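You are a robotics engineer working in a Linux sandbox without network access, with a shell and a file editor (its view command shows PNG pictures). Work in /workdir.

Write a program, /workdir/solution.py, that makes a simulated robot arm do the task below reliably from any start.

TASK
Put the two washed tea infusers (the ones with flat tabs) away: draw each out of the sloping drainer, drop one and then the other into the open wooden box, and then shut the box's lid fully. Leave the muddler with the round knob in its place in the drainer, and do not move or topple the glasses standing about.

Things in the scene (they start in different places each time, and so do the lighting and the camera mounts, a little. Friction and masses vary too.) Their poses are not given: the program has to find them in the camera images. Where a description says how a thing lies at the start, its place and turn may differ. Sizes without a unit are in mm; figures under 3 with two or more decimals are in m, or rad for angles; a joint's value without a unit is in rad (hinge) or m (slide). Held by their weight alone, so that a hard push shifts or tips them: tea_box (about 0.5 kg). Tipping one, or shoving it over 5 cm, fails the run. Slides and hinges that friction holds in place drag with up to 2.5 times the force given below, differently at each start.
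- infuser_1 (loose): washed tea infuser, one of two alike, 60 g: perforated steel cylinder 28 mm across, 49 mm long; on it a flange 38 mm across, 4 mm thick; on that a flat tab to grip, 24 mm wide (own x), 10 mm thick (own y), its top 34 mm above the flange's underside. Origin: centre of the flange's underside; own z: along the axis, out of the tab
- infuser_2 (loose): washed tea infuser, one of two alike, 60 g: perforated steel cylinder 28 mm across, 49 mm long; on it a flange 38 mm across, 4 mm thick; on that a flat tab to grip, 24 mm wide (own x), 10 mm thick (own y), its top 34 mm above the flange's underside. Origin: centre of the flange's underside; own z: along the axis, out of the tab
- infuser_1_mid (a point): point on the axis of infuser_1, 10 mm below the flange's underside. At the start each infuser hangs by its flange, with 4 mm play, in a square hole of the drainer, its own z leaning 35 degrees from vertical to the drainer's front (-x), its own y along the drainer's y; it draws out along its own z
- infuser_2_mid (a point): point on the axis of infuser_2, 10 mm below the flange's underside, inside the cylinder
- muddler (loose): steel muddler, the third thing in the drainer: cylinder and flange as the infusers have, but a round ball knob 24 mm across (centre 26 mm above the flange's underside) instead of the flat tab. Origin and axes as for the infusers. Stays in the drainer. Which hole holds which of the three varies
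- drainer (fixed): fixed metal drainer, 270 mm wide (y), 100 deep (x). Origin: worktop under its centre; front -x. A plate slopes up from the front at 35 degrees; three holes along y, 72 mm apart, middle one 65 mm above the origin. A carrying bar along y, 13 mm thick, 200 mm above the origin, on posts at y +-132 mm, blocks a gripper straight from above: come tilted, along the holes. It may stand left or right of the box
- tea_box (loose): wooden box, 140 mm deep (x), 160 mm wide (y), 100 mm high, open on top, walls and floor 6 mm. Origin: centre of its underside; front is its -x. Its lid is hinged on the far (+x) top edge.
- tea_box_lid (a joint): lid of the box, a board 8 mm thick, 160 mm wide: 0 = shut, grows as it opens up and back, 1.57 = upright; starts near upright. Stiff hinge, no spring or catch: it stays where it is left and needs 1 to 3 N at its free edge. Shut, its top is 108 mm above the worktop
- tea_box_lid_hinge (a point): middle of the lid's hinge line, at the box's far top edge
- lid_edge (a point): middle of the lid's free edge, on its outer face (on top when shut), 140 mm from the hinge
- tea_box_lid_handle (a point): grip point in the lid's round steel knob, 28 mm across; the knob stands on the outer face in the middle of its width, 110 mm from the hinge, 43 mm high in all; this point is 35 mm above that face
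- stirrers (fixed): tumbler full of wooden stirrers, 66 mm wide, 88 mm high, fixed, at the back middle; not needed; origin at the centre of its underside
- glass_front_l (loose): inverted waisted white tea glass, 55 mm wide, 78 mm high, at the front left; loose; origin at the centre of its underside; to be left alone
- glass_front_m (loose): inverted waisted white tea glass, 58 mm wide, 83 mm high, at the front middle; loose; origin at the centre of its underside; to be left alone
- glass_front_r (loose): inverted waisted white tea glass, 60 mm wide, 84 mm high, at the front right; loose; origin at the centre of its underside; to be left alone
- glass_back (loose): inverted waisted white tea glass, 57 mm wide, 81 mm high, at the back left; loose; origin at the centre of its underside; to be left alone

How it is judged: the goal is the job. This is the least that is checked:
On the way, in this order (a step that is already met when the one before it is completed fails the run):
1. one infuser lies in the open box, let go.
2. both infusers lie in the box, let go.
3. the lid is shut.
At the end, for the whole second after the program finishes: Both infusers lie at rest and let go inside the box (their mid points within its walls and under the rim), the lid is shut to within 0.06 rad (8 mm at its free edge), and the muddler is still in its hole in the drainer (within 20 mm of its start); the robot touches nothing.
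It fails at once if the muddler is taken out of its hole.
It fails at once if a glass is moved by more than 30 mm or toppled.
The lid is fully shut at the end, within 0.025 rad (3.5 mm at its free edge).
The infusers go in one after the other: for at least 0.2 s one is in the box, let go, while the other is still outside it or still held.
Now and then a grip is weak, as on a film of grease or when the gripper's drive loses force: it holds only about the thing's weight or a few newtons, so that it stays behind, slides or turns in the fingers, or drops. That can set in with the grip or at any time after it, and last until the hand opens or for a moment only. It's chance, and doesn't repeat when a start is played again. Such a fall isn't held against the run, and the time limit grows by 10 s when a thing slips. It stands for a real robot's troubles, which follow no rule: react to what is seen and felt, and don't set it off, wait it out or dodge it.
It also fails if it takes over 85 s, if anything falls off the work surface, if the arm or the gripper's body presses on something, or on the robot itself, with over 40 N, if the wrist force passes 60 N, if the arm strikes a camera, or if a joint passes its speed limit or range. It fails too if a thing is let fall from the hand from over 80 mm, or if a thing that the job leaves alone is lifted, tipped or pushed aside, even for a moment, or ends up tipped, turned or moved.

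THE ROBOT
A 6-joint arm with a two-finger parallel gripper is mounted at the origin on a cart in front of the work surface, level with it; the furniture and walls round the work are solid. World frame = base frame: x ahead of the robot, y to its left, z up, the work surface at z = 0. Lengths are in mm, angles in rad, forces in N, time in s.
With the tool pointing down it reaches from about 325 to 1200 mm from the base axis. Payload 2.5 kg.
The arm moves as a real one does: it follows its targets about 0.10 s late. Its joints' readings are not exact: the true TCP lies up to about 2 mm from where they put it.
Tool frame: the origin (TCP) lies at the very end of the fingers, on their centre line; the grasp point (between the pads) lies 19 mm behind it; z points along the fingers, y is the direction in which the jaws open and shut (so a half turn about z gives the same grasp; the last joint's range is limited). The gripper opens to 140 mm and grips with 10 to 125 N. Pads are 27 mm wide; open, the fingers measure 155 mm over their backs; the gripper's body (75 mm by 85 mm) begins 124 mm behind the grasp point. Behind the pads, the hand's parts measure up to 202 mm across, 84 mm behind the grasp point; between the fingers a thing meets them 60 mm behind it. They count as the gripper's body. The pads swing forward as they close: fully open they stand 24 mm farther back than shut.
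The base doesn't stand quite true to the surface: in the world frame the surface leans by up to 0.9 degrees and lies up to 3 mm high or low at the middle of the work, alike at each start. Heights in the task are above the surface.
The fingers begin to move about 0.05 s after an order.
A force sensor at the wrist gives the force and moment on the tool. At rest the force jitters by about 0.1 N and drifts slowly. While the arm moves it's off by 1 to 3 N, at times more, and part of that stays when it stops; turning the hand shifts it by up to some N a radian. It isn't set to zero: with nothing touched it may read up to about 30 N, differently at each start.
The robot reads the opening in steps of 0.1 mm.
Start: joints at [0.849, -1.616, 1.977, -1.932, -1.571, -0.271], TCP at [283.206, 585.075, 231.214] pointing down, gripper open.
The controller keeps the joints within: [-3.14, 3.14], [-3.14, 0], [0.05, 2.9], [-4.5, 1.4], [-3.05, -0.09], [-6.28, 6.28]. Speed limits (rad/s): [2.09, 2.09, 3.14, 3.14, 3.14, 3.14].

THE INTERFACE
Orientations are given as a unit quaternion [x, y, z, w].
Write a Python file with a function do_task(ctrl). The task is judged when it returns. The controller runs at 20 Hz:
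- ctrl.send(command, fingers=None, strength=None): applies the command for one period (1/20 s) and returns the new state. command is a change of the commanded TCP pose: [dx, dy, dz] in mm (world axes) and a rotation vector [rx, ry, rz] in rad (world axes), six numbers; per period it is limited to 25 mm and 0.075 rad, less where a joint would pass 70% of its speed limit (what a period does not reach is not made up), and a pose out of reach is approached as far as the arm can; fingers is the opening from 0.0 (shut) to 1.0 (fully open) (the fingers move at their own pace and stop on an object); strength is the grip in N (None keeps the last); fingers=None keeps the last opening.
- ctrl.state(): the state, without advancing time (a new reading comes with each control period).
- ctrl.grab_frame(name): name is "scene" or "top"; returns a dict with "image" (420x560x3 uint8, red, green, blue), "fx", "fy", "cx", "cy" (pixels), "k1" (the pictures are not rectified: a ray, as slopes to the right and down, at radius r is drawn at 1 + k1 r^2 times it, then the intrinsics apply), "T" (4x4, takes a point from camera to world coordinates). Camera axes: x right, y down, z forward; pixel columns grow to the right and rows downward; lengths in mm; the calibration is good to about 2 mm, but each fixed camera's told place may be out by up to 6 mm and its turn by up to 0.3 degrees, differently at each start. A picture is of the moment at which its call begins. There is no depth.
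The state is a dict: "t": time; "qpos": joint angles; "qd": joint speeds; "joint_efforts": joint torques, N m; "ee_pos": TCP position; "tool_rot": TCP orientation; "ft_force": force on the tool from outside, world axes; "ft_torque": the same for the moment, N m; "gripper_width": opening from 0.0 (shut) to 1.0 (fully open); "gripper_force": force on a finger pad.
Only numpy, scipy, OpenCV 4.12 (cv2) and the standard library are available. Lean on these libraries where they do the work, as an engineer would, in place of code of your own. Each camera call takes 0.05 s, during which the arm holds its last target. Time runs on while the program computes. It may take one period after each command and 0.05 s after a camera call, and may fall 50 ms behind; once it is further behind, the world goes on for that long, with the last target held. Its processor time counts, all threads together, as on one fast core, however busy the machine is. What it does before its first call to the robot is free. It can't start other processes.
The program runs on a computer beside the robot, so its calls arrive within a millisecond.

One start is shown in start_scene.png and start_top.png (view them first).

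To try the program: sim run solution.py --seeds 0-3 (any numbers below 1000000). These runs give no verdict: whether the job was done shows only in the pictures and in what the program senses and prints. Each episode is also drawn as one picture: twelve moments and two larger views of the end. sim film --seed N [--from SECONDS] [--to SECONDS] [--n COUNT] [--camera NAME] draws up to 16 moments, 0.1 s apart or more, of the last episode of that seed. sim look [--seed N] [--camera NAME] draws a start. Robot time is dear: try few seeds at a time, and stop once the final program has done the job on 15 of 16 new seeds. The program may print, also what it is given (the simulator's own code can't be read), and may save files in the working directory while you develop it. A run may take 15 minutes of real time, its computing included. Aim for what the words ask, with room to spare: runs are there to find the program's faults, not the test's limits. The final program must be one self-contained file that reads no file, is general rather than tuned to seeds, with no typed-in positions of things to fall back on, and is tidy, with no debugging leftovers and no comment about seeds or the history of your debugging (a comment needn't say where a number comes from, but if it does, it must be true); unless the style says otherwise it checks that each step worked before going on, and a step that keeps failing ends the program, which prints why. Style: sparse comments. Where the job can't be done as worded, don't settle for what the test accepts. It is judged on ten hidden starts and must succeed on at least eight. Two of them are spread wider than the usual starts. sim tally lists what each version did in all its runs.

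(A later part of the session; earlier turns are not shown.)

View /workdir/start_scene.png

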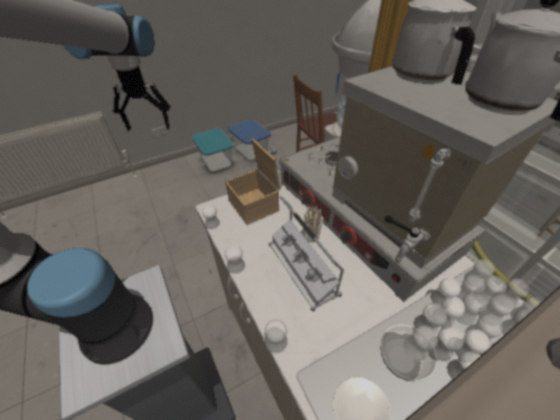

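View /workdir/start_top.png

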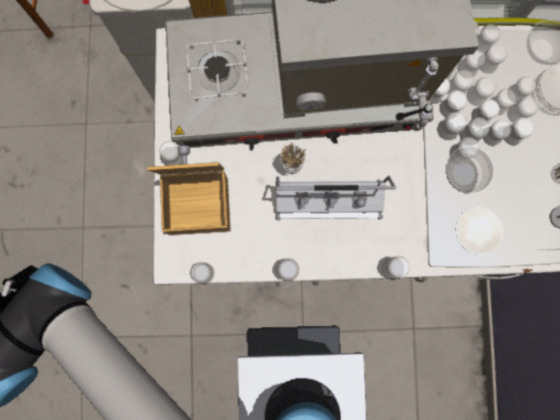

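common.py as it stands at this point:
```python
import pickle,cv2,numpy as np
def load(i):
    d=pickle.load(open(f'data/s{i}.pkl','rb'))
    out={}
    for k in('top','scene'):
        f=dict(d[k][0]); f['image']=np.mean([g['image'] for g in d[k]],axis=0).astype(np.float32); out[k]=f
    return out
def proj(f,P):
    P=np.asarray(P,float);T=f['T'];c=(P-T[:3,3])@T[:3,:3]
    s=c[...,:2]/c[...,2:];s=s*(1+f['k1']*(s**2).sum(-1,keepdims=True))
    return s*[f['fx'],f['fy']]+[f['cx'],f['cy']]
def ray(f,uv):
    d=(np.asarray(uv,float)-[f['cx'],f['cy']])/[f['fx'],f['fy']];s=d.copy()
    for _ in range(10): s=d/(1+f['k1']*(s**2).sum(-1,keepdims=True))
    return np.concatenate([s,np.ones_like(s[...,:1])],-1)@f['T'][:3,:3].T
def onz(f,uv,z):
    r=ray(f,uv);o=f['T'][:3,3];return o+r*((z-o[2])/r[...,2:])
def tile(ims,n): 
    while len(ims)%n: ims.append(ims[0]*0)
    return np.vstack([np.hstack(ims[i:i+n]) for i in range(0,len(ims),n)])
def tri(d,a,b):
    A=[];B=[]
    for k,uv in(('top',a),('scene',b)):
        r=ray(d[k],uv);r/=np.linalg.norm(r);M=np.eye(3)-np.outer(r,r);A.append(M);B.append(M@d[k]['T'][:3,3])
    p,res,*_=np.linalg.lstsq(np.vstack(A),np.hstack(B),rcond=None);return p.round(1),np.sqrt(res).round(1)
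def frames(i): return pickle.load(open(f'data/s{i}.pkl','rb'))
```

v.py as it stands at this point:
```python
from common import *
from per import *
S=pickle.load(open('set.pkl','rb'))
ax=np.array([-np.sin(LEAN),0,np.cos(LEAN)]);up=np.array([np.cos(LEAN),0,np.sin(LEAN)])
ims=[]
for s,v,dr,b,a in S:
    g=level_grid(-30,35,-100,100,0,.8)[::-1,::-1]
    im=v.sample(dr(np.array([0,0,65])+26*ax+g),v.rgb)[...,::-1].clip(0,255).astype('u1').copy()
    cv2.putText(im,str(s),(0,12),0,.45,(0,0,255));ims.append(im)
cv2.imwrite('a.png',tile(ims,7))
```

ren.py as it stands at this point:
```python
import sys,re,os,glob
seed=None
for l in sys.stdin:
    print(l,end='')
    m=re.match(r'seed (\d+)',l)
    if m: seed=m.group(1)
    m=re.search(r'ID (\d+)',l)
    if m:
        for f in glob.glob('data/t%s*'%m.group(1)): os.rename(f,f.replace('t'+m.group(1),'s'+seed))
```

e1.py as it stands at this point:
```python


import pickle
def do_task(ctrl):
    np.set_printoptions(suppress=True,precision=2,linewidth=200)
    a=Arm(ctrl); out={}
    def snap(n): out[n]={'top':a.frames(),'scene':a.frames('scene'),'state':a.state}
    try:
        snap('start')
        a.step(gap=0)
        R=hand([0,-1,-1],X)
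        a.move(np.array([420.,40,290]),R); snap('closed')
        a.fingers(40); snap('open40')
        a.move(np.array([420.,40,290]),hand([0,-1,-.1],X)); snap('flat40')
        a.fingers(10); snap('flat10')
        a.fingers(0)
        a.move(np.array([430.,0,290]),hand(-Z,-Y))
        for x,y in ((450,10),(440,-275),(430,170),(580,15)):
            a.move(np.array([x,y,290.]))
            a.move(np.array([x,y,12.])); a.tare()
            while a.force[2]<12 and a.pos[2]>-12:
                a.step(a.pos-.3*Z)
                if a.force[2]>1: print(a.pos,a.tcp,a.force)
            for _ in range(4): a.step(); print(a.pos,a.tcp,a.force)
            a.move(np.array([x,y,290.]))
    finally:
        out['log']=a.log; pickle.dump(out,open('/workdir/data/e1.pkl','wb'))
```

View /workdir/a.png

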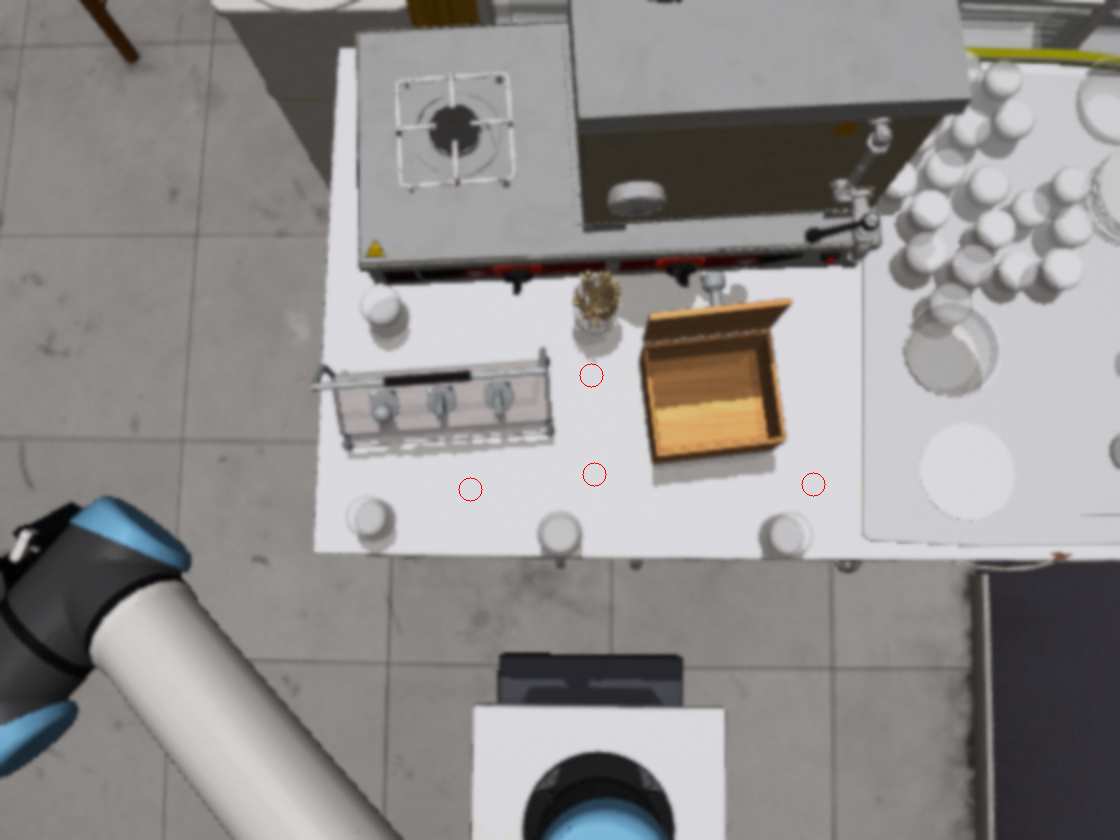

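```bash
cd /workdir; sed -i 's/hand(-Z,-Y)/hand(-Z,X)/; s/(580,15)/(555,15)/; s/(430,170)/(420,200)/; s/(440,-275)/(455,-290)/;s/(450,10)/(465,5)/' e1.py; cat per.py arm.py e1.py > t.py; sim run t.py --seeds 9; cat > v.py <<'E'
from common import *
o=pickle.load(open('data/e1.pkl','rb'));ims=[]
for k in('closed','open40','flat40','flat10'):
  for c in('top','scene'):
    f=o[k][c][0];p=proj(f,o[k]['state']['ee_pos']);x,y=p.astype(int)
    im=cv2.resize(f['image'][y-50:y+50,x-120:x+30,::-1],None,fx=5,fy=5,interpolation=cv2.INTER_CUBIC)
    cv2.circle(im,tuple(((p-[x-120,y-50]+.5)*5-.5).astype(int)),2,(0,0,255),-1);ims.append(im)
cv2.imwrite('a.png',tile(ims,2))
E
python3 v.py
```

View /workdir/a.png

```text
seed 9: ran (39.73 s, 0.13 s of it while the program computed)
  peaks (forces smoothed over 0.04 s; joint_speed as a share of its limit): {'wrist_N': 53.76, 'joint_speed': 0.57}
  printed:
    move t3.5 [420.  40. 290.] err [ 0.01  0.05 -0.  ] [-0.  0.  0.] q [ 0.27 -1.85  2.2  -1.66 -2.32 -1.2 ]
    move t5.6 [420.  40. 290.] err [ 0.07  0.03 -0.2 ] [-0. -0.  0.] q [ 0.45 -1.45  2.11 -0.88 -2.68 -0.2 ]
    move t8.9 [430.   0. 290.] err [ 0.04 -0.1   0.02] [0. 0. 0.] q [-0.42 -2.07  2.19 -1.69 -1.57 -1.99]
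    move t9.6 [465.   5. 290.] err [-0.05  0.02  0.01] [-0. -0. -0.] q [-0.37 -2.    2.15 -1.73 -1.57 -1.94]
    move t11.2 [465.   5.  12.] err [-0.03  0.05  0.02] [-0. -0.  0.] q [-0.37 -1.7   2.52 -2.39 -1.57 -1.94]
    [465.    5.    0.6] [465.05   5.01   1.21] [-2.96  1.22  9.5 ]
    [465.    5.    0.3] [465.21   4.98   1.12] [-12.44   4.71  28.21]
    [465.    5.    0.3] [465.3    4.94   1.06] [-20.11   7.3   43.46]
    [465.    5.    0.3] [465.33   4.92   1.03] [-22.63   8.16  48.08]
    [465.    5.    0.3] [465.33   4.92   1.04] [-22.92   8.    48.13]
    [465.    5.    0.3] [465.34   4.94   1.04] [-22.89   8.08  47.85]
    move t15.3 [465.   5. 290.] err [ 0.1  -0.02  0.05] [0. 0. 0.] q [-0.37 -2.    2.15 -1.73 -1.57 -1.94]
    move t17.1 [ 455. -290.  290.] err [ 0.02  0.05 -0.02] [-0. -0.  0.] q [-0.9  -1.85  2.06 -1.78 -1.57 -2.47]
    move t18.8 [ 455. -290.   12.] err [-0.02  0.08 -0.01] [-0. -0.  0.] q [-0.9  -1.56  2.39 -2.4  -1.57 -2.47]
    [ 455.  -290.     3.3] [ 455.02 -289.95    3.89] [-0.2   0.23  1.91]
    [ 455. -290.    3.] [ 455.11 -290.07    3.75] [-5.69  7.53 19.41]
    [ 455. -290.    3.] [ 455.18 -290.08    3.67] [-9.97 12.49 31.73]
    [ 455. -290.    3.] [ 455.18 -290.1     3.65] [-11.46  13.62  34.75]
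    [ 455. -290.    3.] [ 455.18 -290.11    3.65] [-11.76  13.61  34.57]
    [ 455. -290.    3.] [ 455.19 -290.1     3.65] [-11.62  13.52  34.11]
    move t22.4 [ 455. -290.  290.] err [ 0.09 -0.04  0.05] [0. 0. 0.] q [-0.9  -1.85  2.06 -1.78 -1.57 -2.47]
    move t25.1 [420. 200. 290.] err [0.01 0.01 0.01] [-0. -0. -0.] q [ 0.06 -2.    2.15 -1.73 -1.57 -1.51]
    move t26.9 [420. 200.  12.] err [-0.09  0.02 -0.03] [-0. -0.  0.] q [ 0.06 -1.7   2.52 -2.39 -1.57 -1.51]
    [420.  200.   -0.6] [420.06 200.04   0.01] [-1.8  -0.4   7.57]
    [420.  200.   -0.9] [420.22 200.02  -0.1 ] [-11.96  -1.53  26.84]
    [420.  200.   -0.9] [420.32 200.02  -0.16] [-20.12  -2.34  42.36]
    [420.  200.   -0.9] [420.33 200.02  -0.19] [-22.77  -3.    47.02]
    [420.  200.   -0.9] [420.35 200.02  -0.18] [-23.18  -3.19  47.23]
    [420.  200.   -0.9] [420.35 200.02  -0.19] [-23.19  -3.11  46.7 ]
    move t31.1 [420. 200. 290.] err [0.12 0.02 0.05] [-0.  0.  0.] q [ 0.06 -2.    2.15 -1.73 -1.57 -1.51]
    move t32.5 [555.  15. 290.] err [-0.    0.02 -0.05] [-0. -0.  0.] q [-0.29 -1.82  2.04 -1.79 -1.57 -1.86]
    move t34.2 [555.  15.  12.] err [-0.05  0.05 -0.03] [-0. -0.  0.] q [-0.29 -1.54  2.36 -2.4  -1.57 -1.86]
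    [555.   15.    0.3] [555.05  15.01   0.91] [-2.58  1.18  8.35]
    [555.  15.  -0.] [555.19  15.     0.83] [-10.39   3.28  22.92]
    [555.  15.  -0.] [555.26  14.96   0.76] [-16.07   4.6   34.19]
    [555.  15.  -0.] [555.29  14.96   0.75] [-18.18   4.74  37.1 ]
    [555.  15.  -0.] [555.29  14.97   0.74] [-18.14   4.97  36.8 ]
    [555.  15.  -0.] [555.3   15.     0.75] [-18.16   4.85  36.33]
    move t38.3 [555.  15. 290.] err [0.12 0.02 0.06] [0. 0. 0.] q [-0.29 -1.82  2.04 -1.79 -1.57 -1.86]
seed 9 drawn, picture: /workdir/pics/film_13_9.png
1 run
```

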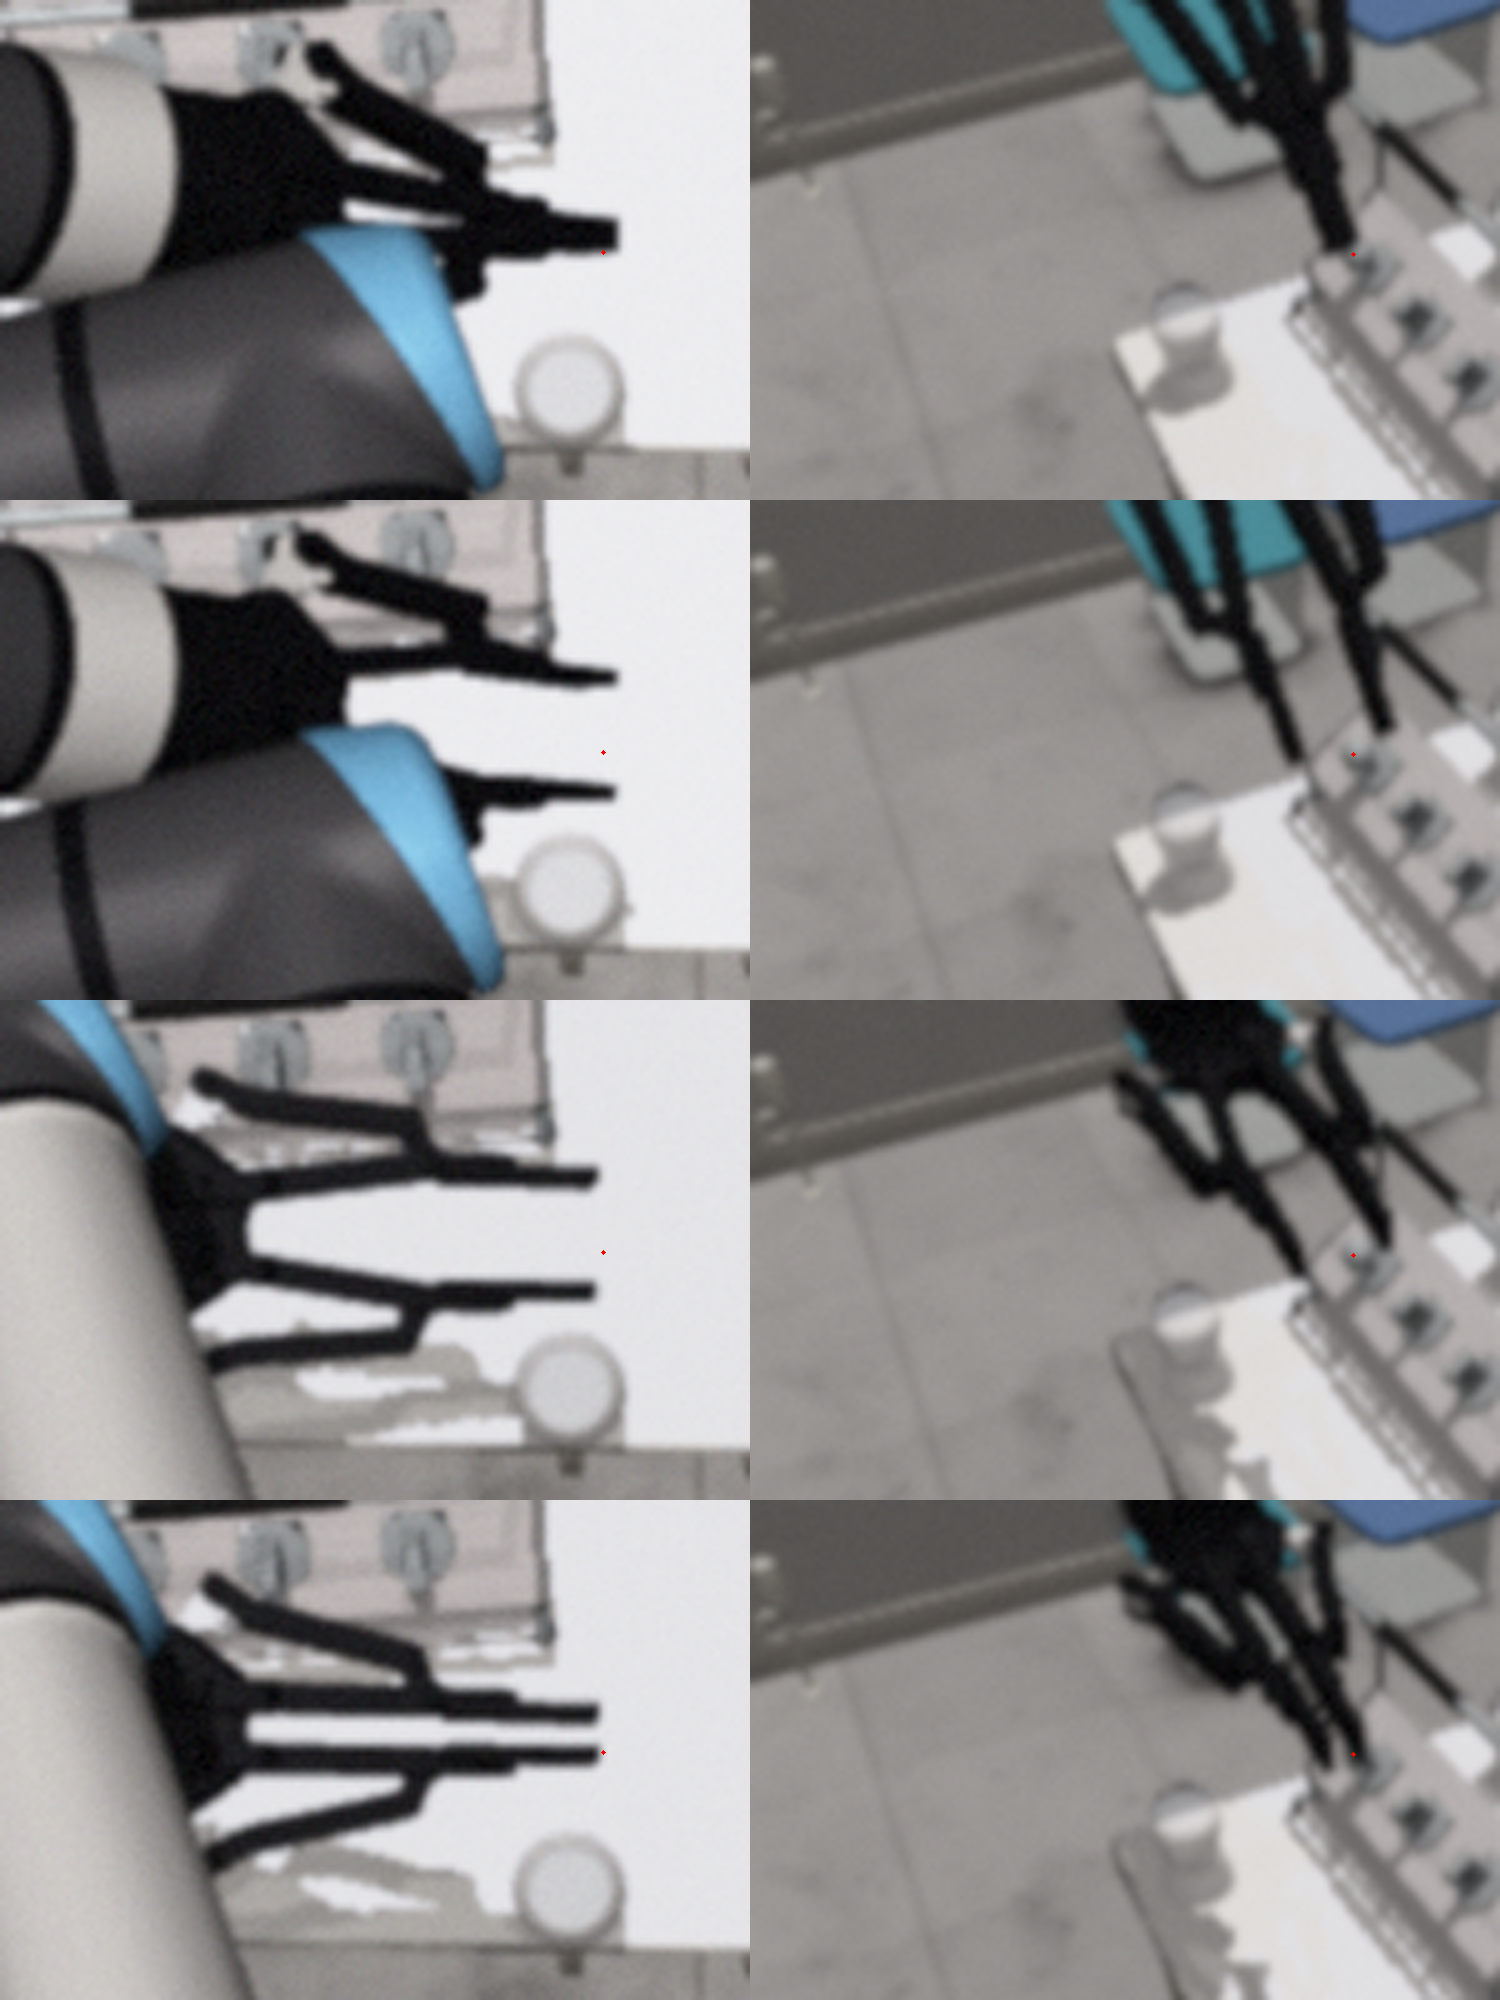

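```bash
cd /workdir; cat > per2.py <<'E'


def find_muddler(view, drainer):
    F=np.array([knob_cues(view,drainer,h)[0] for h in HOLES])[:,:,5:-5,5:-5]
    sc=(F[:,0]+.5*F[:,1]+.7*F[:,2]).max((1,2))
    print('knob',sc.round(2))
    return int(sc.argmax())


def camera_shift(view, background, tcp, R, gap):
    """Correction to the top camera's place that puts the fingertips where the arm says they are."""
    pads = [tcp + corners((-13.5, 13.5), (s * gap / 2, s * (gap / 2 + 7.5)), (-60, 0)) @ R.T for s in (-1, 1)]
    reach = view.project(tcp + corners((0,), (-45, 45), (-32, 25)) @ R.T)
    (u0, v0), (u1, v1) = reach.min(0).astype(int), reach.max(0).astype(int)
    pixels = np.mgrid[u0:u1 + 1, v0:v1 + 1].reshape(2, -1).T
    at = pixels[:, 1], pixels[:, 0]
    seen = np.clip((0.55 - view.gray[at] / background.gray[at]) / 0.35, 0, 1)

    def misfit(p):
        distance = np.minimum(*[hull_distance(view.project(pad - [p[0], p[1], 0]), pixels) for pad in pads])
        return ndtr((p[2] - distance) / 0.5) - seen

    start = min(corners(np.arange(-15, 16, 3), np.arange(-15, 16, 5), [0]), key=lambda p: (misfit(p) ** 2).sum())
    fit = least_squares(misfit, start + 1e-3, loss="soft_l1", f_scale=0.3, x_scale=[1, 1, 0.3])
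    print('shift',fit.x.round(2),np.abs(fit.fun).sum()/seen.sum())
    return np.array([*fit.x[:2], 0])
E
cat > main.py <<'E'


GRIP_TILT = np.radians(25)
SAFE_Z = 290.0


def tilted(place, tilt, jaws=-Y):
    return place.R @ hand([np.sin(tilt), 0, -np.cos(tilt)], jaws)


def survey(arm):
    arm.step(gap=30)
    first = arm.frames(count=4)
    view = View(first)
    spots = level_grid(420, 480, -40, 200, SAFE_Z, 20).reshape(-1, 3)
    dimmest = cv2.erode(view.gray, np.ones((25, 25)))
    spot = spots[view.sample(spots[None], dimmest).argmax()]
    arm.move(np.array([*arm.pos[:2], SAFE_Z]))
    arm.move(spot, hand([0, -1, -0.45], X), 400)
    cal=arm.frames()
    DUMP['top']=first; DUMP['cal']=(cal,arm.state)
    shift = camera_shift(View(cal), view, arm.tcp, arm.attitude, arm.gap)
    return View(first, shift), shift


def show(arm,n0,R,every=1):
    for s in arm.log[n0::every]: print('   %.2f'%s['t'],s['ee_pos'].round(1),(s['f']@R).round(1),'w%.1f g%.1f'%(s['gripper_width']*140,s['gripper_force']))


def do_task(ctrl):
    import pickle
    np.set_printoptions(suppress=True,precision=2,linewidth=200)
    arm = Arm(ctrl)
    try: run(arm)
    finally:
        DUMP['log']=arm.log
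        n='%d'%(DUMP['top'][0]['T'][0,3]*1e4)
        pickle.dump(DUMP,open('/workdir/data/t%s_run.pkl'%n,'wb'));print('ID',n)
DUMP={}
def run(arm):
    DUMP['scene']=arm.frames('scene',2)
    view, shift = survey(arm)
    box, lid = find_box(view)
    drainer = find_drainer(view)
    muddler = find_muddler(view, drainer)
    R = tilted(drainer, GRIP_TILT)
    axis = drainer.R @ AXIS
    for hole, side in zip([h for i, h in enumerate(HOLES) if i != muddler], (-1, 1)):
        grip = drainer(hole + 13 * AXIS - 1 * UPHILL)
        high = drainer([-75, hole[1], 260])
        arm.step(gap=32)
        arm.move(high, R)
        arm.move(grip + 55 * axis)
        arm.tare(); n=len(arm.log)
        arm.move(grip, speed=80)
        arm.fingers(0, 40)
        arm.glide(grip + 62 * axis, speed=60)
        arm.wait(4)
        show(arm,n,R,2)
        arm.move(high)
        Rb = tilted(box, GRIP_TILT)
        arm.move(box([-30, 27 * side, 260]), Rb)
        arm.move(box([-10, 27 * side, 90]))
        arm.tare(); n=len(arm.log)
        arm.move(box([-10, 27 * side, 76]))
        arm.fingers(24)
        show(arm,n,Rb,2)
        arm.move(box([-30, 27 * side, 270]))
    arm.step(gap=40)
    def straddle(a,r): return box(lid_point(a,r,4,38)), tilted(box,np.pi/2-a,[np.sin(a),0,np.cos(a)])
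    arm.move(box([-30, 38, 280]),straddle(lid,170)[1])
    arm.move(*straddle(lid,170))
    arm.tare(); n=len(arm.log)
    arm.move(*straddle(lid,124),speed=80)
    arm.fingers(0,10)
    for s in np.linspace(0,1,40): arm.step(*straddle(lid+(0.96-lid)*s,124-14*s))
    arm.wait(4)
    arm.fingers(30)
    show(arm,n,box.R)
    arm.move(*straddle(.96,165))
    arm.step(gap=0)
    Rp=tilted(box,0.0,X)
    arm.move(box(lid_point(.96,150,40,40)))
    arm.move(box(lid_point(.96,128,25,40)),Rp)
    arm.tare(); n=len(arm.log)
    for a in np.linspace(1.05,0.06,55):
        arm.step(box(lid_point(a,np.interp(a,[.5,1],[112,130]),8,40)-7.5*X))
    while arm.force[2]<14 and arm.pos[2]>98: arm.step(arm.pos-.2*Z)
    arm.step(arm.tcp+Z); arm.wait(3)
    show(arm,n,box.R)
    arm.move(arm.pos+80*Z)
E
cat per.py per2.py arm.py main.py > t.py; sim run t.py --seeds 9 | python3 ren.py
```

```text
seed 9: ran (47.25 s, 0.65 s of it while the program computed)
  peaks (forces smoothed over 0.04 s; joint_speed as a share of its limit): {'wrist_N': 29.21, 'joint_speed': 0.44}
  printed:
    move t1.1 [283. 585. 290.] err [0.12 0.14 0.15] [-0.  0. -0.] q [ 0.85 -1.65  1.9  -1.82 -1.57 -0.27]
    move t3.6 [480.  20. 290.] err [-0.02  0.05 -0.03] [-0. -0.  0.] q [ 0.33 -1.61  2.13 -1.47 -2.61 -0.87]
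    shift [-6.89 -3.55 -0.99] 0.11528778586121409
    box [ 536.35 -137.21    0.13   -4.71   -1.43] 0.28 [17.1 17.1 17.1 17.1]
    dr 0.61 [533.67 202.65   0.07] [0.57 0.41 0.17 0.15 0.15 0.14 0.12 0.12 0.12 0.11]
    knob [0.26 0.34 1.03]
    move t7.3 [464. 125. 260.] err [ 0.01 -0.01 -0.01] [ 0. -0. -0.] q [-0.2  -2.25  2.46 -2.21 -1.46 -0.25]
    move t8.3 [499. 128. 120.] err [-0.12  0.05 -0.1 ] [-0. -0.  0.] q [-0.17 -1.97  2.63 -2.65 -1.47 -0.22]
    move t9.8 [531. 130.  75.] err [ 0.    0.   -0.02] [-0. -0.  0.] q [-0.15 -1.78  2.63 -2.84 -1.48 -0.2 ]
       8.55 [499.4 127.9 120.2] [-0.   0.3 -0.2] w32.1 g0.0
       8.65 [499.8 127.9 119.7] [-0.3 -0.2 -0.5] w32.1 g0.0
       8.75 [501.1 128.  117.8] [-0.1 -0.  -0.8] w32.1 g0.0
       8.85 [503.6 128.2 114.4] [ 0.3  0.2 -0.2] w32.1 g0.0
       8.95 [507.  128.5 109.5] [-0.5 -0.2  0.1] w32.1 g0.0
       9.05 [511.  128.8 103.7] [-0.3  0.5  0.5] w32.1 g0.0
       9.15 [515.3 129.1  97.4] [ 0.1 -0.3 -0.4] w32.1 g0.0
       9.25 [519.7 129.4  91.1] [-0.2  0.5 -0.2] w32.1 g0.0
       9.35 [523.7 129.7  85.3] [-0.1 -0.1  0.3] w32.1 g0.0
       9.45 [527.  130.   80.6] [-0.5  0.3  0.3] w32.1 g0.0
       9.55 [529.3 130.1  77.2] [0.4 0.3 0.4] w32.1 g0.0
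       9.65 [530.5 130.2  75.5] [0.  0.  0.2] w32.1 g0.0
       9.75 [530.8 130.2  75.1] [ 0.1  0.1 -0.3] w32.1 g0.0
       9.85 [530.8 130.3  75.1] [ 0.2  0.2 -0.4] w32.1 g0.0
       9.95 [530.9 130.3  75.1] [ 0.3 -1.8 -1.6] w9.7 g3.1
       10.05 [530.9 130.3  75.2] [ -3.2  -0.3 -10.7] w8.0 g40.0
       10.15 [530.9 130.3  75.2] [ -3.1   0.  -10.1] w8.0 g40.0
       10.25 [530.8 130.2  75.3] [-0.7 -0.  -2.4] w8.0 g39.2
       10.35 [530.4 130.2  75.7] [0.3 0.2 1. ] w8.0 g38.9
       10.45 [529.4 130.1  77.1] [ 0.3 -0.2  0.9] w8.0 g38.9
       10.55 [527.9 130.   79.3] [ 0.6 -0.   0.8] w8.0 g38.9
       10.65 [525.8 129.9  82.4] [0.4 0.2 1.7] w8.0 g38.9
       10.75 [523.2 129.7  86. ] [0.7 0.1 0.6] w8.0 g38.9
       10.85 [520.3 129.5  90.2] [1.2 0.4 0.2] w8.0 g38.9
       10.95 [517.2 129.2  94.8] [1.2 0.5 0.6] w8.0 g38.9
       11.05 [513.9 129.   99.5] [ 0.3 -0.4  0.9] w8.0 g38.9
       11.15 [510.5 128.7 104.4] [0.3 0.3 0.6] w8.0 g38.9
       11.25 [507.3 128.5 109. ] [1.2 0.4 1.3] w8.0 g38.9
       11.35 [504.2 128.2 113.4] [0.2 0.  1. ] w8.0 g38.9
       11.45 [501.4 128.1 117.2] [-0.2  0.3  0.3] w8.0 g38.9
       11.55 [499.1 127.9 120.4] [-0.2  0.4  0.5] w8.0 g38.9
       11.65 [497.3 127.8 123. ] [-0.9  0.4  0.6] w8.0 g38.9
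       11.75 [496.1 127.7 124.7] [-0.4  0.1  0.7] w8.0 g38.9
       11.85 [495.5 127.6 125.6] [-0.4  0.1  0.4] w8.0 g38.9
       11.95 [495.3 127.6 125.8] [-0.3  0.2  0.9] w8.0 g38.9
    move t12.9 [464. 125. 260.] err [0.11 0.02 0.03] [0. 0. 0.] q [-0.2  -2.25  2.46 -2.21 -1.46 -0.25]
    move t14.8 [ 510. -168.  260.] err [-0.04  0.05 -0.11] [-0. -0.  0.] q [-0.92 -2.08  2.36 -2.07 -1.19 -1.01]
    move t15.8 [ 530. -165.   90.] err [-0.15  0.18 -0.15] [-0. -0. -0.] q [-0.88 -1.82  2.57 -2.56 -1.21 -0.96]
    move t16.4 [ 530. -165.   76.] err [-0.09  0.12 -0.07] [-0. -0.  0.] q [-0.88 -1.79  2.58 -2.6  -1.21 -0.96]
       16.05 [ 529.9 -165.2   89.9] [ 0.  -0.  -0.6] w8.0 g38.9
       16.15 [ 530.  -165.4   87.5] [ 0.3  0.1 -0.9] w8.0 g38.9
       16.25 [ 529.9 -165.3   80.8] [0.  0.  0.8] w8.0 g38.9
       16.35 [ 529.7 -165.1   76.5] [-0.4  0.2  0.7] w8.0 g38.9
       16.45 [ 529.8 -165.1   75.9] [-0.1 -0.   0.2] w8.0 g38.9
       16.55 [ 529.8 -165.2   75.9] [ 0.3  0.5 -0.7] w17.9 g0.0
       16.65 [ 529.9 -165.2   76. ] [ 0.2  0.4 -0.5] w23.9 g0.0
    move t17.9 [ 510. -168.  270.] err [ 0.11 -0.07  0.08] [0. 0. 0.] q [-0.92 -2.09  2.34 -2.05 -1.19 -1.01]
    move t20.1 [459. 197. 260.] err [ 0.01  0.04 -0.01] [-0. -0. -0.] q [ 0.04 -2.17  2.44 -2.28 -1.55 -0.03]
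    move t21.1 [494. 200. 120.] err [-0.11 -0.   -0.07] [ 0. -0.  0.] q [ 0.04 -1.9   2.59 -2.7  -1.56 -0.03]
    move t22.6 [525. 202.  75.] err [ 0.01  0.03 -0.01] [-0. -0. -0.] q [ 0.04 -1.73  2.6  -2.87 -1.56 -0.03]
       21.35 [494.  199.7 120.1] [-0.1  0.1 -0.3] w32.1 g0.0
       21.45 [494.4 199.7 119.6] [-0.2  0.1 -0.7] w32.1 g0.0
       21.55 [495.7 199.8 117.8] [-0.5 -0.  -0.4] w32.1 g0.0
       21.65 [498.2 200.  114.4] [-0.6 -0.3 -0.6] w32.1 g0.0
       21.75 [501.6 200.3 109.5] [ 0.   0.1 -0.6] w32.1 g0.0
       21.85 [505.6 200.6 103.7] [ 0.3 -0.4 -0.8] w32.1 g0.0
       21.95 [510.  200.9  97.4] [ 0.2  0.1 -0.3] w32.1 g0.0
       22.05 [514.3 201.2  91.1] [ 0.3  0.3 -1.1] w32.1 g0.0
       22.15 [518.3 201.5  85.3] [ 0.4  0.2 -0.5] w32.1 g0.0
       22.25 [521.6 201.8  80.6] [-0.3 -0.4 -0.1] w32.1 g0.0
       22.35 [523.9 201.9  77.2] [ 0.1  0.2 -0.1] w32.1 g0.0
       22.45 [525.1 202.   75.5] [ 0.7  0.  -0.1] w32.1 g0.0
       22.55 [525.4 202.   75.1] [ 0.3  0.1 -0.2] w32.1 g0.0
       22.65 [525.4 202.   75. ] [ 0.4  0.1 -0.1] w32.1 g0.0
       22.75 [525.4 202.   75.1] [ 0.6 -1.  -1. ] w9.7 g2.6
       22.85 [525.5 202.1  75.2] [-2.3  0.5 -9.5] w8.0 g40.0
       22.95 [525.5 202.1  75.2] [-2.1  0.4 -9. ] w8.0 g40.0
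       23.05 [525.4 202.   75.2] [ 0.   0.4 -2. ] w8.0 g39.3
       23.15 [525.  202.   75.7] [ 0.2  0.3 -0.1] w8.0 g39.1
       23.25 [524.  201.9  77.1] [0.3 0.1 0.4] w8.0 g39.1
       23.35 [522.5 201.8  79.3] [0.3 0.5 0.8] w8.0 g39.1
       23.45 [520.4 201.7  82.3] [0.5 0.1 0.3] w8.0 g39.1
       23.55 [517.9 201.5  86. ] [ 1.4 -0.  -0.2] w8.0 g39.1
       23.65 [515.  201.3  90.2] [0.7 0.3 0.2] w8.0 g39.1
       23.75 [511.8 201.   94.8] [ 0.2 -0.6  0.4] w8.0 g39.1
       23.85 [508.5 200.8  99.6] [0.7 0.5 0.9] w8.0 g39.1
       23.95 [505.1 200.5 104.3] [0.8 0.3 1. ] w8.0 g39.1
       24.05 [501.9 200.3 109. ] [0.8 0.1 0.2] w8.0 g39.1
       24.15 [498.9 200.1 113.4] [-0.1  0.  -0. ] w8.0 g39.1
       24.25 [496.1 199.8 117.2] [-0.3 -0.1  0.4] w8.0 g39.1
       24.35 [493.8 199.7 120.5] [0.3 0.6 0.3] w8.0 g39.1
       24.45 [491.9 199.6 123. ] [0.3 0.  0.3] w8.0 g39.1
       24.55 [490.7 199.5 124.8] [-0.2  0.   0.4] w8.0 g39.1
       24.65 [490.1 199.4 125.6] [-0.1  0.2 -0.1] w8.0 g39.4
       24.75 [490.  199.4 125.9] [ 0.4  0.  -0.1] w9.8 g5.0
    move t25.8 [459. 197. 260.] err [0.16 0.02 0.09] [-0.  0.  0.] q [ 0.04 -2.17  2.44 -2.28 -1.55 -0.03]
    move t27.6 [ 503. -114.  260.] err [-0.    0.04 -0.07] [-0. -0.  0.] q [-0.84 -2.15  2.39 -2.07 -1.21 -0.92]
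    move t28.7 [ 523. -112.   90.] err [-0.11  0.15 -0.08] [-0. -0. -0.] q [-0.8  -1.88  2.61 -2.57 -1.23 -0.88]
    move t29.3 [ 523. -112.   76.] err [-0.08  0.11 -0.03] [-0. -0.  0.] q [-0.8  -1.85  2.63 -2.62 -1.23 -0.88]
       28.90 [ 523.  -111.7   89.9] [-0.1  0.1 -0.5] w7.6 g46.4
       29.00 [ 523.2 -111.8   87.6] [ 0.5  0.5 -1.4] w7.6 g46.4
       29.10 [ 523.1 -111.7   80.8] [0.1 0.2 0.2] w7.6 g46.4
       29.20 [ 522.8 -111.5   76.6] [-0.3 -0.2  0.6] w7.6 g46.4
       29.30 [ 522.9 -111.6   76. ] [ 0.   0.2 -0.2] w7.6 g46.4
       29.40 [ 523.  -111.7   76. ] [ 0.4 -0.  -0.5] w17.4 g0.0
       29.50 [ 523.  -111.7   76. ] [ 0.2 -0.1 -0.7] w23.9 g0.0
    move t30.8 [ 503. -114.  270.] err [ 0.11 -0.06  0.09] [0. 0. 0.] q [-0.84 -2.16  2.38 -2.05 -1.21 -0.92]
    move t33.2 [ 502. -103.  280.] err [ 0.04  0.05 -0.01] [-0.  0.  0.] q [-0.55 -1.89  2.11 -1.78 -1.58 -2.24]
    move t34.1 [606. -90. 270.] err [-0.06  0.03 -0.09] [-0. -0. -0.] q [-0.43 -1.7   1.98 -1.84 -1.57 -2.13]
    move t35.4 [606. -90. 224.] err [0.01 0.03 0.01] [-0. -0.  0.] q [-0.43 -1.67  2.04 -1.93 -1.57 -2.13]
       34.30 [606.2 -89.9 270. ] [0.2 0.1 0.1] w40.0 g0.0
       34.35 [606.3 -89.9 269.9] [ 0.2 -0.2  0.3] w40.0 g0.0
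       34.40 [606.3 -89.9 269.3] [0.2 0.1 0.7] w40.0 g0.0
       34.45 [606.3 -90.  268.4] [0.  0.1 0.7] w40.0 g0.0
       34.50 [606.3 -90.  266.8] [ 0.3  0.5 -0. ] w40.0 g0.0
       34.55 [606.3 -90.  264.7] [0.5 0.  0. ] w40.0 g0.0
       34.60 [606.3 -89.9 262.1] [0.3 0.1 0.4] w40.0 g0.0
       34.65 [606.2 -90.  259.2] [0.1 0.4 0.6] w40.0 g0.0
       34.70 [606.2 -90.  255.8] [0.6 0.3 0.6] w40.0 g0.0
       34.75 [606.2 -90.  252.3] [ 0.5 -0.2  0.7] w40.0 g0.0
       34.80 [606.1 -90.  248.5] [-0.3 -0.6  0.4] w40.0 g0.0
       34.85 [606.1 -90.  244.8] [ 0.4 -0.2 -0.1] w40.0 g0.0
       34.90 [606.  -89.9 241.1] [-0.2 -0.7 -0.4] w40.0 g0.0
       34.95 [606.  -89.9 237.5] [-0.5  0.4  0.2] w40.0 g0.0
       35.00 [605.9 -89.9 234.2] [ 0.1  0.1 -0.3] w40.0 g0.0
       35.05 [605.9 -89.9 231.3] [ 0.3 -0.3 -0.4] w40.0 g0.0
       35.10 [605.9 -89.9 228.8] [-0.2  0.3 -0.3] w40.0 g0.0
       35.15 [605.8 -89.9 226.8] [-0.1 -0.1  0.2] w40.0 g0.0
       35.20 [605.8 -89.9 225.4] [-0.5 -0.1 -0.2] w40.0 g0.0
       35.25 [605.8 -89.9 224.5] [ 0.3  0.4 -0.1] w40.0 g0.0
       35.30 [605.8 -89.9 224.1] [ 0.2  0.2 -0.1] w40.0 g0.0
       35.35 [605.8 -89.9 224. ] [ 0.1  0.1 -0.1] w40.0 g0.0
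       35.40 [605.9 -89.9 224. ] [ 0.   0.1 -0. ] w40.0 g0.0
       35.45 [605.9 -90.  224. ] [-0.   0.3 -0.1] w40.0 g0.0
       35.50 [605.9 -90.  223.9] [-0.   0.3 -0.2] w30.1 g0.0
       35.55 [605.9 -89.9 224. ] [-0.1  0.3 -0.2] w17.6 g0.0
       35.60 [605.9 -89.9 224. ] [-3.1  0.2  1.8] w7.4 g12.9
       35.65 [605.9 -90.  224. ] [-0.6  0.2  0.6] w7.4 g12.7
       35.70 [605.9 -90.  224. ] [-0.4  0.2  0.7] w7.4 g12.7
       35.75 [605.9 -90.  224. ] [-0.4  0.3  0.6] w7.4 g12.7
       35.80 [605.9 -90.  224.1] [-0.5  0.4  0.8] w7.4 g12.7
       35.85 [605.9 -90.  224.1] [1.2 1.3 1.1] w7.4 g12.6
       35.90 [605.3 -90.1 223.9] [3.  1.  1.3] w7.4 g11.4
       35.95 [604.  -90.3 223.9] [2.5 0.6 3.3] w7.4 g10.4
       36.00 [602.4 -90.6 223.8] [1.7 2.2 7.5] w7.4 g10.8
       36.05 [600.6 -90.8 223.7] [ 2.1  3.4 11.1] w7.4 g11.1
       36.10 [598.9 -91.1 223.6] [ 2.6  4.7 14.1] w7.4 g11.4
       36.15 [597.1 -91.3 223.5] [ 1.7  6.4 17.8] w7.4 g11.7
       36.20 [595.4 -91.5 223.3] [ 0.8  6.8 20.7] w7.4 g12.1
       36.25 [593.7 -91.8 223.1] [-0.2  8.  25.3] w7.4 g12.5
       36.30 [592.  -92.1 222.9] [-1.   9.4 28.5] w7.4 g13.1
       36.35 [590.3 -92.4 222.6] [-1.2  8.5 27.6] w7.4 g13.3
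       36.40 [588.5 -92.7 222.2] [-1.3  6.6 27.2] w7.4 g13.3
       36.45 [586.6 -93.  221.6] [-2.8  5.7 27.7] w7.4 g13.5
       36.50 [584.9 -93.4 221. ] [-2.8  5.8 28.6] w7.4 g13.7
       36.55 [583.1 -93.7 220.4] [-3.8  5.9 28.7] w7.4 g13.9
       36.60 [581.3 -94.  219.8] [-4.5  5.2 28.6] w7.4 g14.0
       36.65 [579.6 -94.2 219.1] [-5.3  5.4 28.7] w7.4 g14.2
       36.70 [577.8 -94.5 218.4] [-4.8  4.6 28.5] w7.4 g14.2
       36.75 [576.1 -94.8 217.7] [-4.9  3.8 29.1] w7.4 g14.1
       36.80 [574.3 -95.1 216.9] [-5.7  3.6 28.3] w7.4 g13.8
       36.85 [572.6 -95.3 216. ] [-5.6  2.9 27.2] w7.4 g13.6
       36.90 [570.9 -95.5 215.1] [-5.2  2.8 26.8] w7.4 g13.7
       36.95 [569.3 -95.7 214.3] [-5.7  3.  27.4] w7.4 g13.7
       37.00 [567.6 -95.9 213.4] [-5.9  2.8 27.9] w7.4 g13.7
       37.05 [566.1 -96.1 212.6] [-4.9  3.5 27.9] w7.4 g13.9
       37.10 [564.5 -96.3 211.7] [-5.6  4.3 27.5] w7.6 g14.6
       37.15 [563.  -96.5 210.7] [-5.6  4.1 26.9] w7.6 g15.7
       37.20 [561.3 -96.7 209.7] [-5.2  3.6 25.4] w7.6 g17.0
       37.25 [559.7 -96.9 208.6] [-4.7  3.2 25. ] w7.6 g18.2
       37.30 [558.2 -97.1 207.6] [-3.9  4.1 24.7] w7.6 g19.3
       37.35 [556.7 -97.3 206.4] [-5.   3.3 24. ] w7.6 g20.3
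       37.40 [555.1 -97.4 205.3] [-4.9  3.1 23.3] w7.6 g21.2
       37.45 [553.7 -97.6 204.2] [-4.5  3.4 23. ] w7.6 g22.1
       37.50 [552.2 -97.8 203. ] [-3.9  3.2 22.2] w7.6 g22.8
       37.55 [550.8 -97.9 201.8] [-4.6  2.8 21.1] w7.6 g23.5
       37.60 [549.3 -98.1 200.6] [-4.8  2.6 20.7] w7.6 g24.1
       37.65 [548.  -98.3 199.4] [-4.2  2.9 20.6] w7.6 g24.7
       37.70 [546.6 -98.4 198.2] [-4.7  2.7 20.7] w7.6 g25.2
       37.75 [545.3 -98.6 197. ] [-4.5  3.4 20.1] w7.6 g25.6
       37.80 [544.  -98.7 195.7] [-5.5  2.1 18.9] w7.6 g26.4
       37.85 [543.1 -98.8 194.8] [-5.   1.5 18.6] w7.6 g27.6
       37.90 [542.7 -98.9 194.4] [-5.1  1.8 19.1] w7.6 g27.8
       37.95 [542.6 -98.9 194.4] [-4.5  2.  18.9] w7.6 g27.4
       38.00 [542.6 -98.9 194.3] [-4.1  1.8 17.9] w7.6 g27.2
       38.05 [542.1 -98.6 193.3] [-1.7  1.1  2.6] w17.5 g0.7
       38.10 [541.6 -98.3 192.5] [-2.3  0.4 -1.2] w28.7 g1.3
       38.15 [541.4 -98.1 192.1] [-1.7  1.2 -1.4] w30.0 g1.2
       38.20 [541.4 -98.  192. ] [-1.6  0.7 -1. ] w30.0 g1.1
       38.25 [541.5 -98.  192.1] [-0.8  0.5  1.3] w30.0 g0.4
       38.30 [541.5 -98.1 192.2] [-1.1  0.7  0.2] w30.0 g0.6
    move t39.0 [ 510. -102.  237.] err [ 0.14 -0.09  0.12] [0. 0. 0.] q [-0.95 -2.23  2.53 -2.19 -1.04 -2.56]
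    move t39.6 [548. -95. 246.] err [-0.05  0.1  -0.05] [-0. -0. -0.] q [-0.84 -2.13  2.5  -2.31 -1.08 -2.44]
    move t40.6 [548. -95. 219.] err [ 0.17  0.07 -0.04] [-0.  0. -0.] q [-0.49 -1.78  2.14 -1.93 -1.57 -2.19]
       40.85 [547.8 -95.5 219.2] [ 3.7 -0.   0.3] w0.0 g0.0
       40.90 [543.3 -96.2 218.3] [-0.4 -0.3 -0.4] w0.0 g0.0
       40.95 [538.  -96.7 216.9] [-1.1  0.1 -0.2] w0.0 g0.0
       41.00 [534.5 -97.1 215.7] [-0.8  0.2  0.3] w0.0 g0.0
       41.05 [531.9 -97.4 214.4] [-0.5 -0.3  0.1] w0.0 g0.0
       41.10 [529.9 -97.7 213. ] [-0.   0.7  0.4] w0.0 g0.0
       41.15 [528.1 -97.9 211.4] [-0.4  0.   0.7] w0.0 g0.0
       41.20 [526.4 -98.2 209.6] [-0.2  0.1  0.7] w0.0 g0.0
       41.25 [524.8 -98.4 207.8] [-0.5 -0.2  0.2] w0.0 g0.0
       41.30 [523.3 -98.6 206. ] [0.3 0.8 2.2] w-0.0 g1.0
       41.35 [521.8 -98.7 204.3] [-2.7  3.   5.1] w0.0 g2.7
       41.40 [520.3 -98.9 202.5] [-2.7  2.8  5.6] w0.0 g2.7
       41.45 [518.9 -99.1 200.7] [-2.9  2.6  5.6] w0.0 g2.7
       41.50 [517.5 -99.3 198.8] [-2.6  1.5  5.4] w0.0 g2.6
       41.55 [516.2 -99.5 196.9] [-2.6  2.1  5.3] w0.0 g2.5
       41.60 [514.9 -99.6 194.9] [-3.   1.   5.3] w0.0 g2.4
       41.65 [513.6 -99.8 193. ] [-2.5  1.9  4.7] w0.0 g2.3
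       41.70 [ 512.4 -100.   191. ] [-2.8  1.3  4.5] w0.0 g2.3
       41.75 [ 511.2 -100.1  189.1] [-3.4  1.3  4.4] w0.0 g2.2
       41.80 [ 510.1 -100.3  187.1] [-2.5  1.4  4.5] w0.0 g2.1
       41.85 [ 509.  -100.4  185.1] [-2.3  1.   4.5] w0.0 g2.0
       41.90 [ 508.  -100.5  183.1] [-2.4  1.1  4.5] w0.0 g2.0
       41.95 [ 507.  -100.7  181. ] [-2.9  1.4  3.8] w0.0 g1.9
       42.00 [ 506.1 -100.8  179. ] [-2.8  1.3  4.2] w0.0 g1.9
       42.05 [ 505.2 -100.9  177. ] [-2.9  1.6  3.6] w0.0 g1.8
       42.10 [ 504.3 -101.   174.9] [-2.8  1.1  3.4] w0.0 g1.8
       42.15 [ 503.5 -101.1  172.9] [-3.2  1.6  3.8] w0.0 g1.7
       42.20 [ 502.7 -101.2  170.9] [-2.7  1.   3.6] w0.0 g1.7
       42.25 [ 502.  -101.3  168.8] [-2.5  1.4  3.3] w0.0 g1.6
       42.30 [ 501.3 -101.4  166.7] [-2.3  0.9  3.5] w0.0 g1.5
       42.35 [ 500.7 -101.5  164.7] [-2.4  0.8  2.3] w0.0 g1.5
       42.40 [ 500.  -101.5  162.7] [-2.4  1.2  2.7] w0.0 g1.5
       42.45 [ 499.3 -101.6  160.7] [-1.7  1.2  2.5] w0.0 g1.4
       42.50 [ 498.3 -101.7  158.9] [-0.9  1.4  2.4] w0.0 g1.2
       42.55 [ 497.4 -101.8  157.1] [0.1 2.  1.3] w0.0 g0.9
       42.60 [ 496.4 -101.9  155.3] [0.4 1.4 1.6] w-0.0 g0.7
       42.65 [ 495.5 -102.1  153.6] [1.1 1.1 1.7] w-0.0 g0.6
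       42.70 [ 494.6 -102.3  151.8] [1.2 0.6 1.2] w-0.0 g0.6
       42.75 [ 493.7 -102.4  149.9] [1.1 0.2 0.9] w-0.0 g0.6
       42.80 [ 492.8 -102.5  148.1] [1.3 0.4 1.4] w-0.0 g0.6
       42.85 [ 491.9 -102.6  146.3] [2.1 0.8 1.4] w0.0 g0.6
       42.90 [ 491.1 -102.7  144.4] [1.6 0.1 0.7] w0.0 g0.6
       42.95 [ 490.3 -102.8  142.5] [1.7 0.8 1.5] w0.0 g0.6
       43.00 [ 489.6 -102.9  140.6] [0.8 0.7 1.6] w0.0 g0.6
       43.05 [ 488.9 -103.   138.7] [1.1 0.3 0.8] w0.0 g0.6
       43.10 [ 488.2 -103.1  136.7] [ 1.1 -0.1  0.8] w0.0 g0.6
       43.15 [ 487.6 -103.2  134.8] [1.5 0.2 0.9] w0.0 g0.6
       43.20 [ 486.9 -103.3  132.8] [1.7 0.1 1.3] w0.0 g0.6
       43.25 [ 486.4 -103.4  130.8] [1.2 0.6 1.3] w0.0 g0.6
       43.30 [ 485.8 -103.4  128.8] [1.2 0.9 2.2] w0.0 g0.6
       43.35 [ 485.3 -103.5  126.8] [0.9 0.7 1.6] w0.0 g0.6
       43.40 [ 484.9 -103.6  124.8] [1.2 0.4 1.5] w0.0 g0.6
       43.45 [ 484.4 -103.6  122.8] [0.7 0.6 1.5] w0.0 g0.6
       43.50 [ 484.1 -103.7  120.8] [0.3 0.1 1.3] w0.0 g0.7
       43.55 [ 483.7 -103.7  118.8] [ 0.4 -0.1  0.6] w0.0 g0.6
       43.60 [ 483.4 -103.7  116.8] [0.8 0.5 0.7] w0.0 g0.7
       43.65 [ 483.1 -103.7  115.5] [ 0.9 -0.2  1.1] w0.0 g0.6
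       43.70 [ 483.  -103.8  114.8] [ 1.1 -0.1  1.3] w0.0 g0.6
       43.75 [ 483.  -103.8  114.5] [0.9 0.2 1.6] w0.0 g0.7
       43.80 [ 483.  -103.8  114.3] [0.4 0.3 1.4] w0.0 g0.7
       43.85 [ 483.  -103.8  114. ] [0.3 0.5 1.4] w0.0 g0.7
       43.90 [ 483.  -103.8  113.8] [0.3 0.6 1.5] w0.0 g0.7
       43.95 [ 483.  -103.8  113.6] [0.2 0.3 1.3] w0.0 g0.7
       44.00 [ 483.  -103.8  113.4] [ 0.2 -0.1  1.3] w0.0 g0.7
       44.05 [ 483.  -103.8  113.2] [0.3 0.3 1.5] w0.0 g0.7
       44.10 [ 483.  -103.8  113. ] [0.1 0.3 1.4] w0.0 g0.7
       44.15 [ 483.  -103.8  112.8] [-0.1  0.2  1.2] w-0.0 g0.7
       44.20 [ 483.  -103.8  112.6] [-0.   0.   1.3] w-0.0 g0.7
       44.25 [ 482.9 -103.8  112.4] [-0.3  0.2  1.2] w-0.0 g0.7
       44.30 [ 483.  -103.8  112.2] [-0.6  0.3  1.2] w-0.0 g0.7
       44.35 [ 483.  -103.8  112. ] [-0.3  0.2  1.3] w-0.0 g0.7
       44.40 [ 482.9 -103.8  111.8] [-0.5  0.2  1.6] w-0.0 g0.7
       44.45 [ 482.9 -103.7  111.6] [-0.7  0.3  1.6] w-0.0 g0.7
       44.50 [ 482.9 -103.8  111.4] [-0.8  0.   1.6] w-0.0 g0.7
       44.55 [ 482.9 -103.8  111.2] [-0.7  0.1  1.8] w-0.0 g0.7
       44.60 [ 482.9 -103.8  111. ] [-0.8  0.2  1.5] w-0.0 g0.7
       44.65 [ 482.9 -103.8  110.8] [-0.6  0.2  1.6] w-0.0 g0.7
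       44.70 [ 482.9 -103.8  110.6] [-0.7  0.1  1.5] w-0.0 g0.7
       44.75 [ 482.9 -103.8  110.4] [-1.2  0.6  3.4] w-0.0 g1.9
       44.80 [ 483.  -103.8  110.3] [-2.5  1.8  6.7] w-0.0 g3.3
       44.85 [ 483.  -103.8  110.1] [-3.2  2.9  9.7] w-0.0 g4.8
       44.90 [ 483.1 -103.9  110.1] [-4.3  4.  12.6] w-0.0 g6.2
       44.95 [ 483.1 -103.9  110. ] [-5.2  4.1 15.6] w-0.0 g7.7
       45.00 [ 483.3 -104.   110. ] [-4.9  3.9 14.9] w-0.0 g7.4
       45.05 [ 483.2 -103.9  110.4] [-1.9  0.7  2.1] w-0.0 g1.1
       45.10 [ 483.2 -103.8  110.8] [-0.  -0.4  0.2] w-0.0 g0.0
       45.15 [ 483.2 -103.9  111. ] [-0.1 -0.   0.3] w-0.0 g0.0
    move t46.0 [ 483. -104.  191.] err [ 0.14 -0.05  0.06] [0. 0. 0.] q [-0.57 -1.88  2.26 -1.95 -1.57 -2.27]
    ID 3152773
seed 9 drawn, picture: /workdir/pics/film_14_9.png
1 run
```

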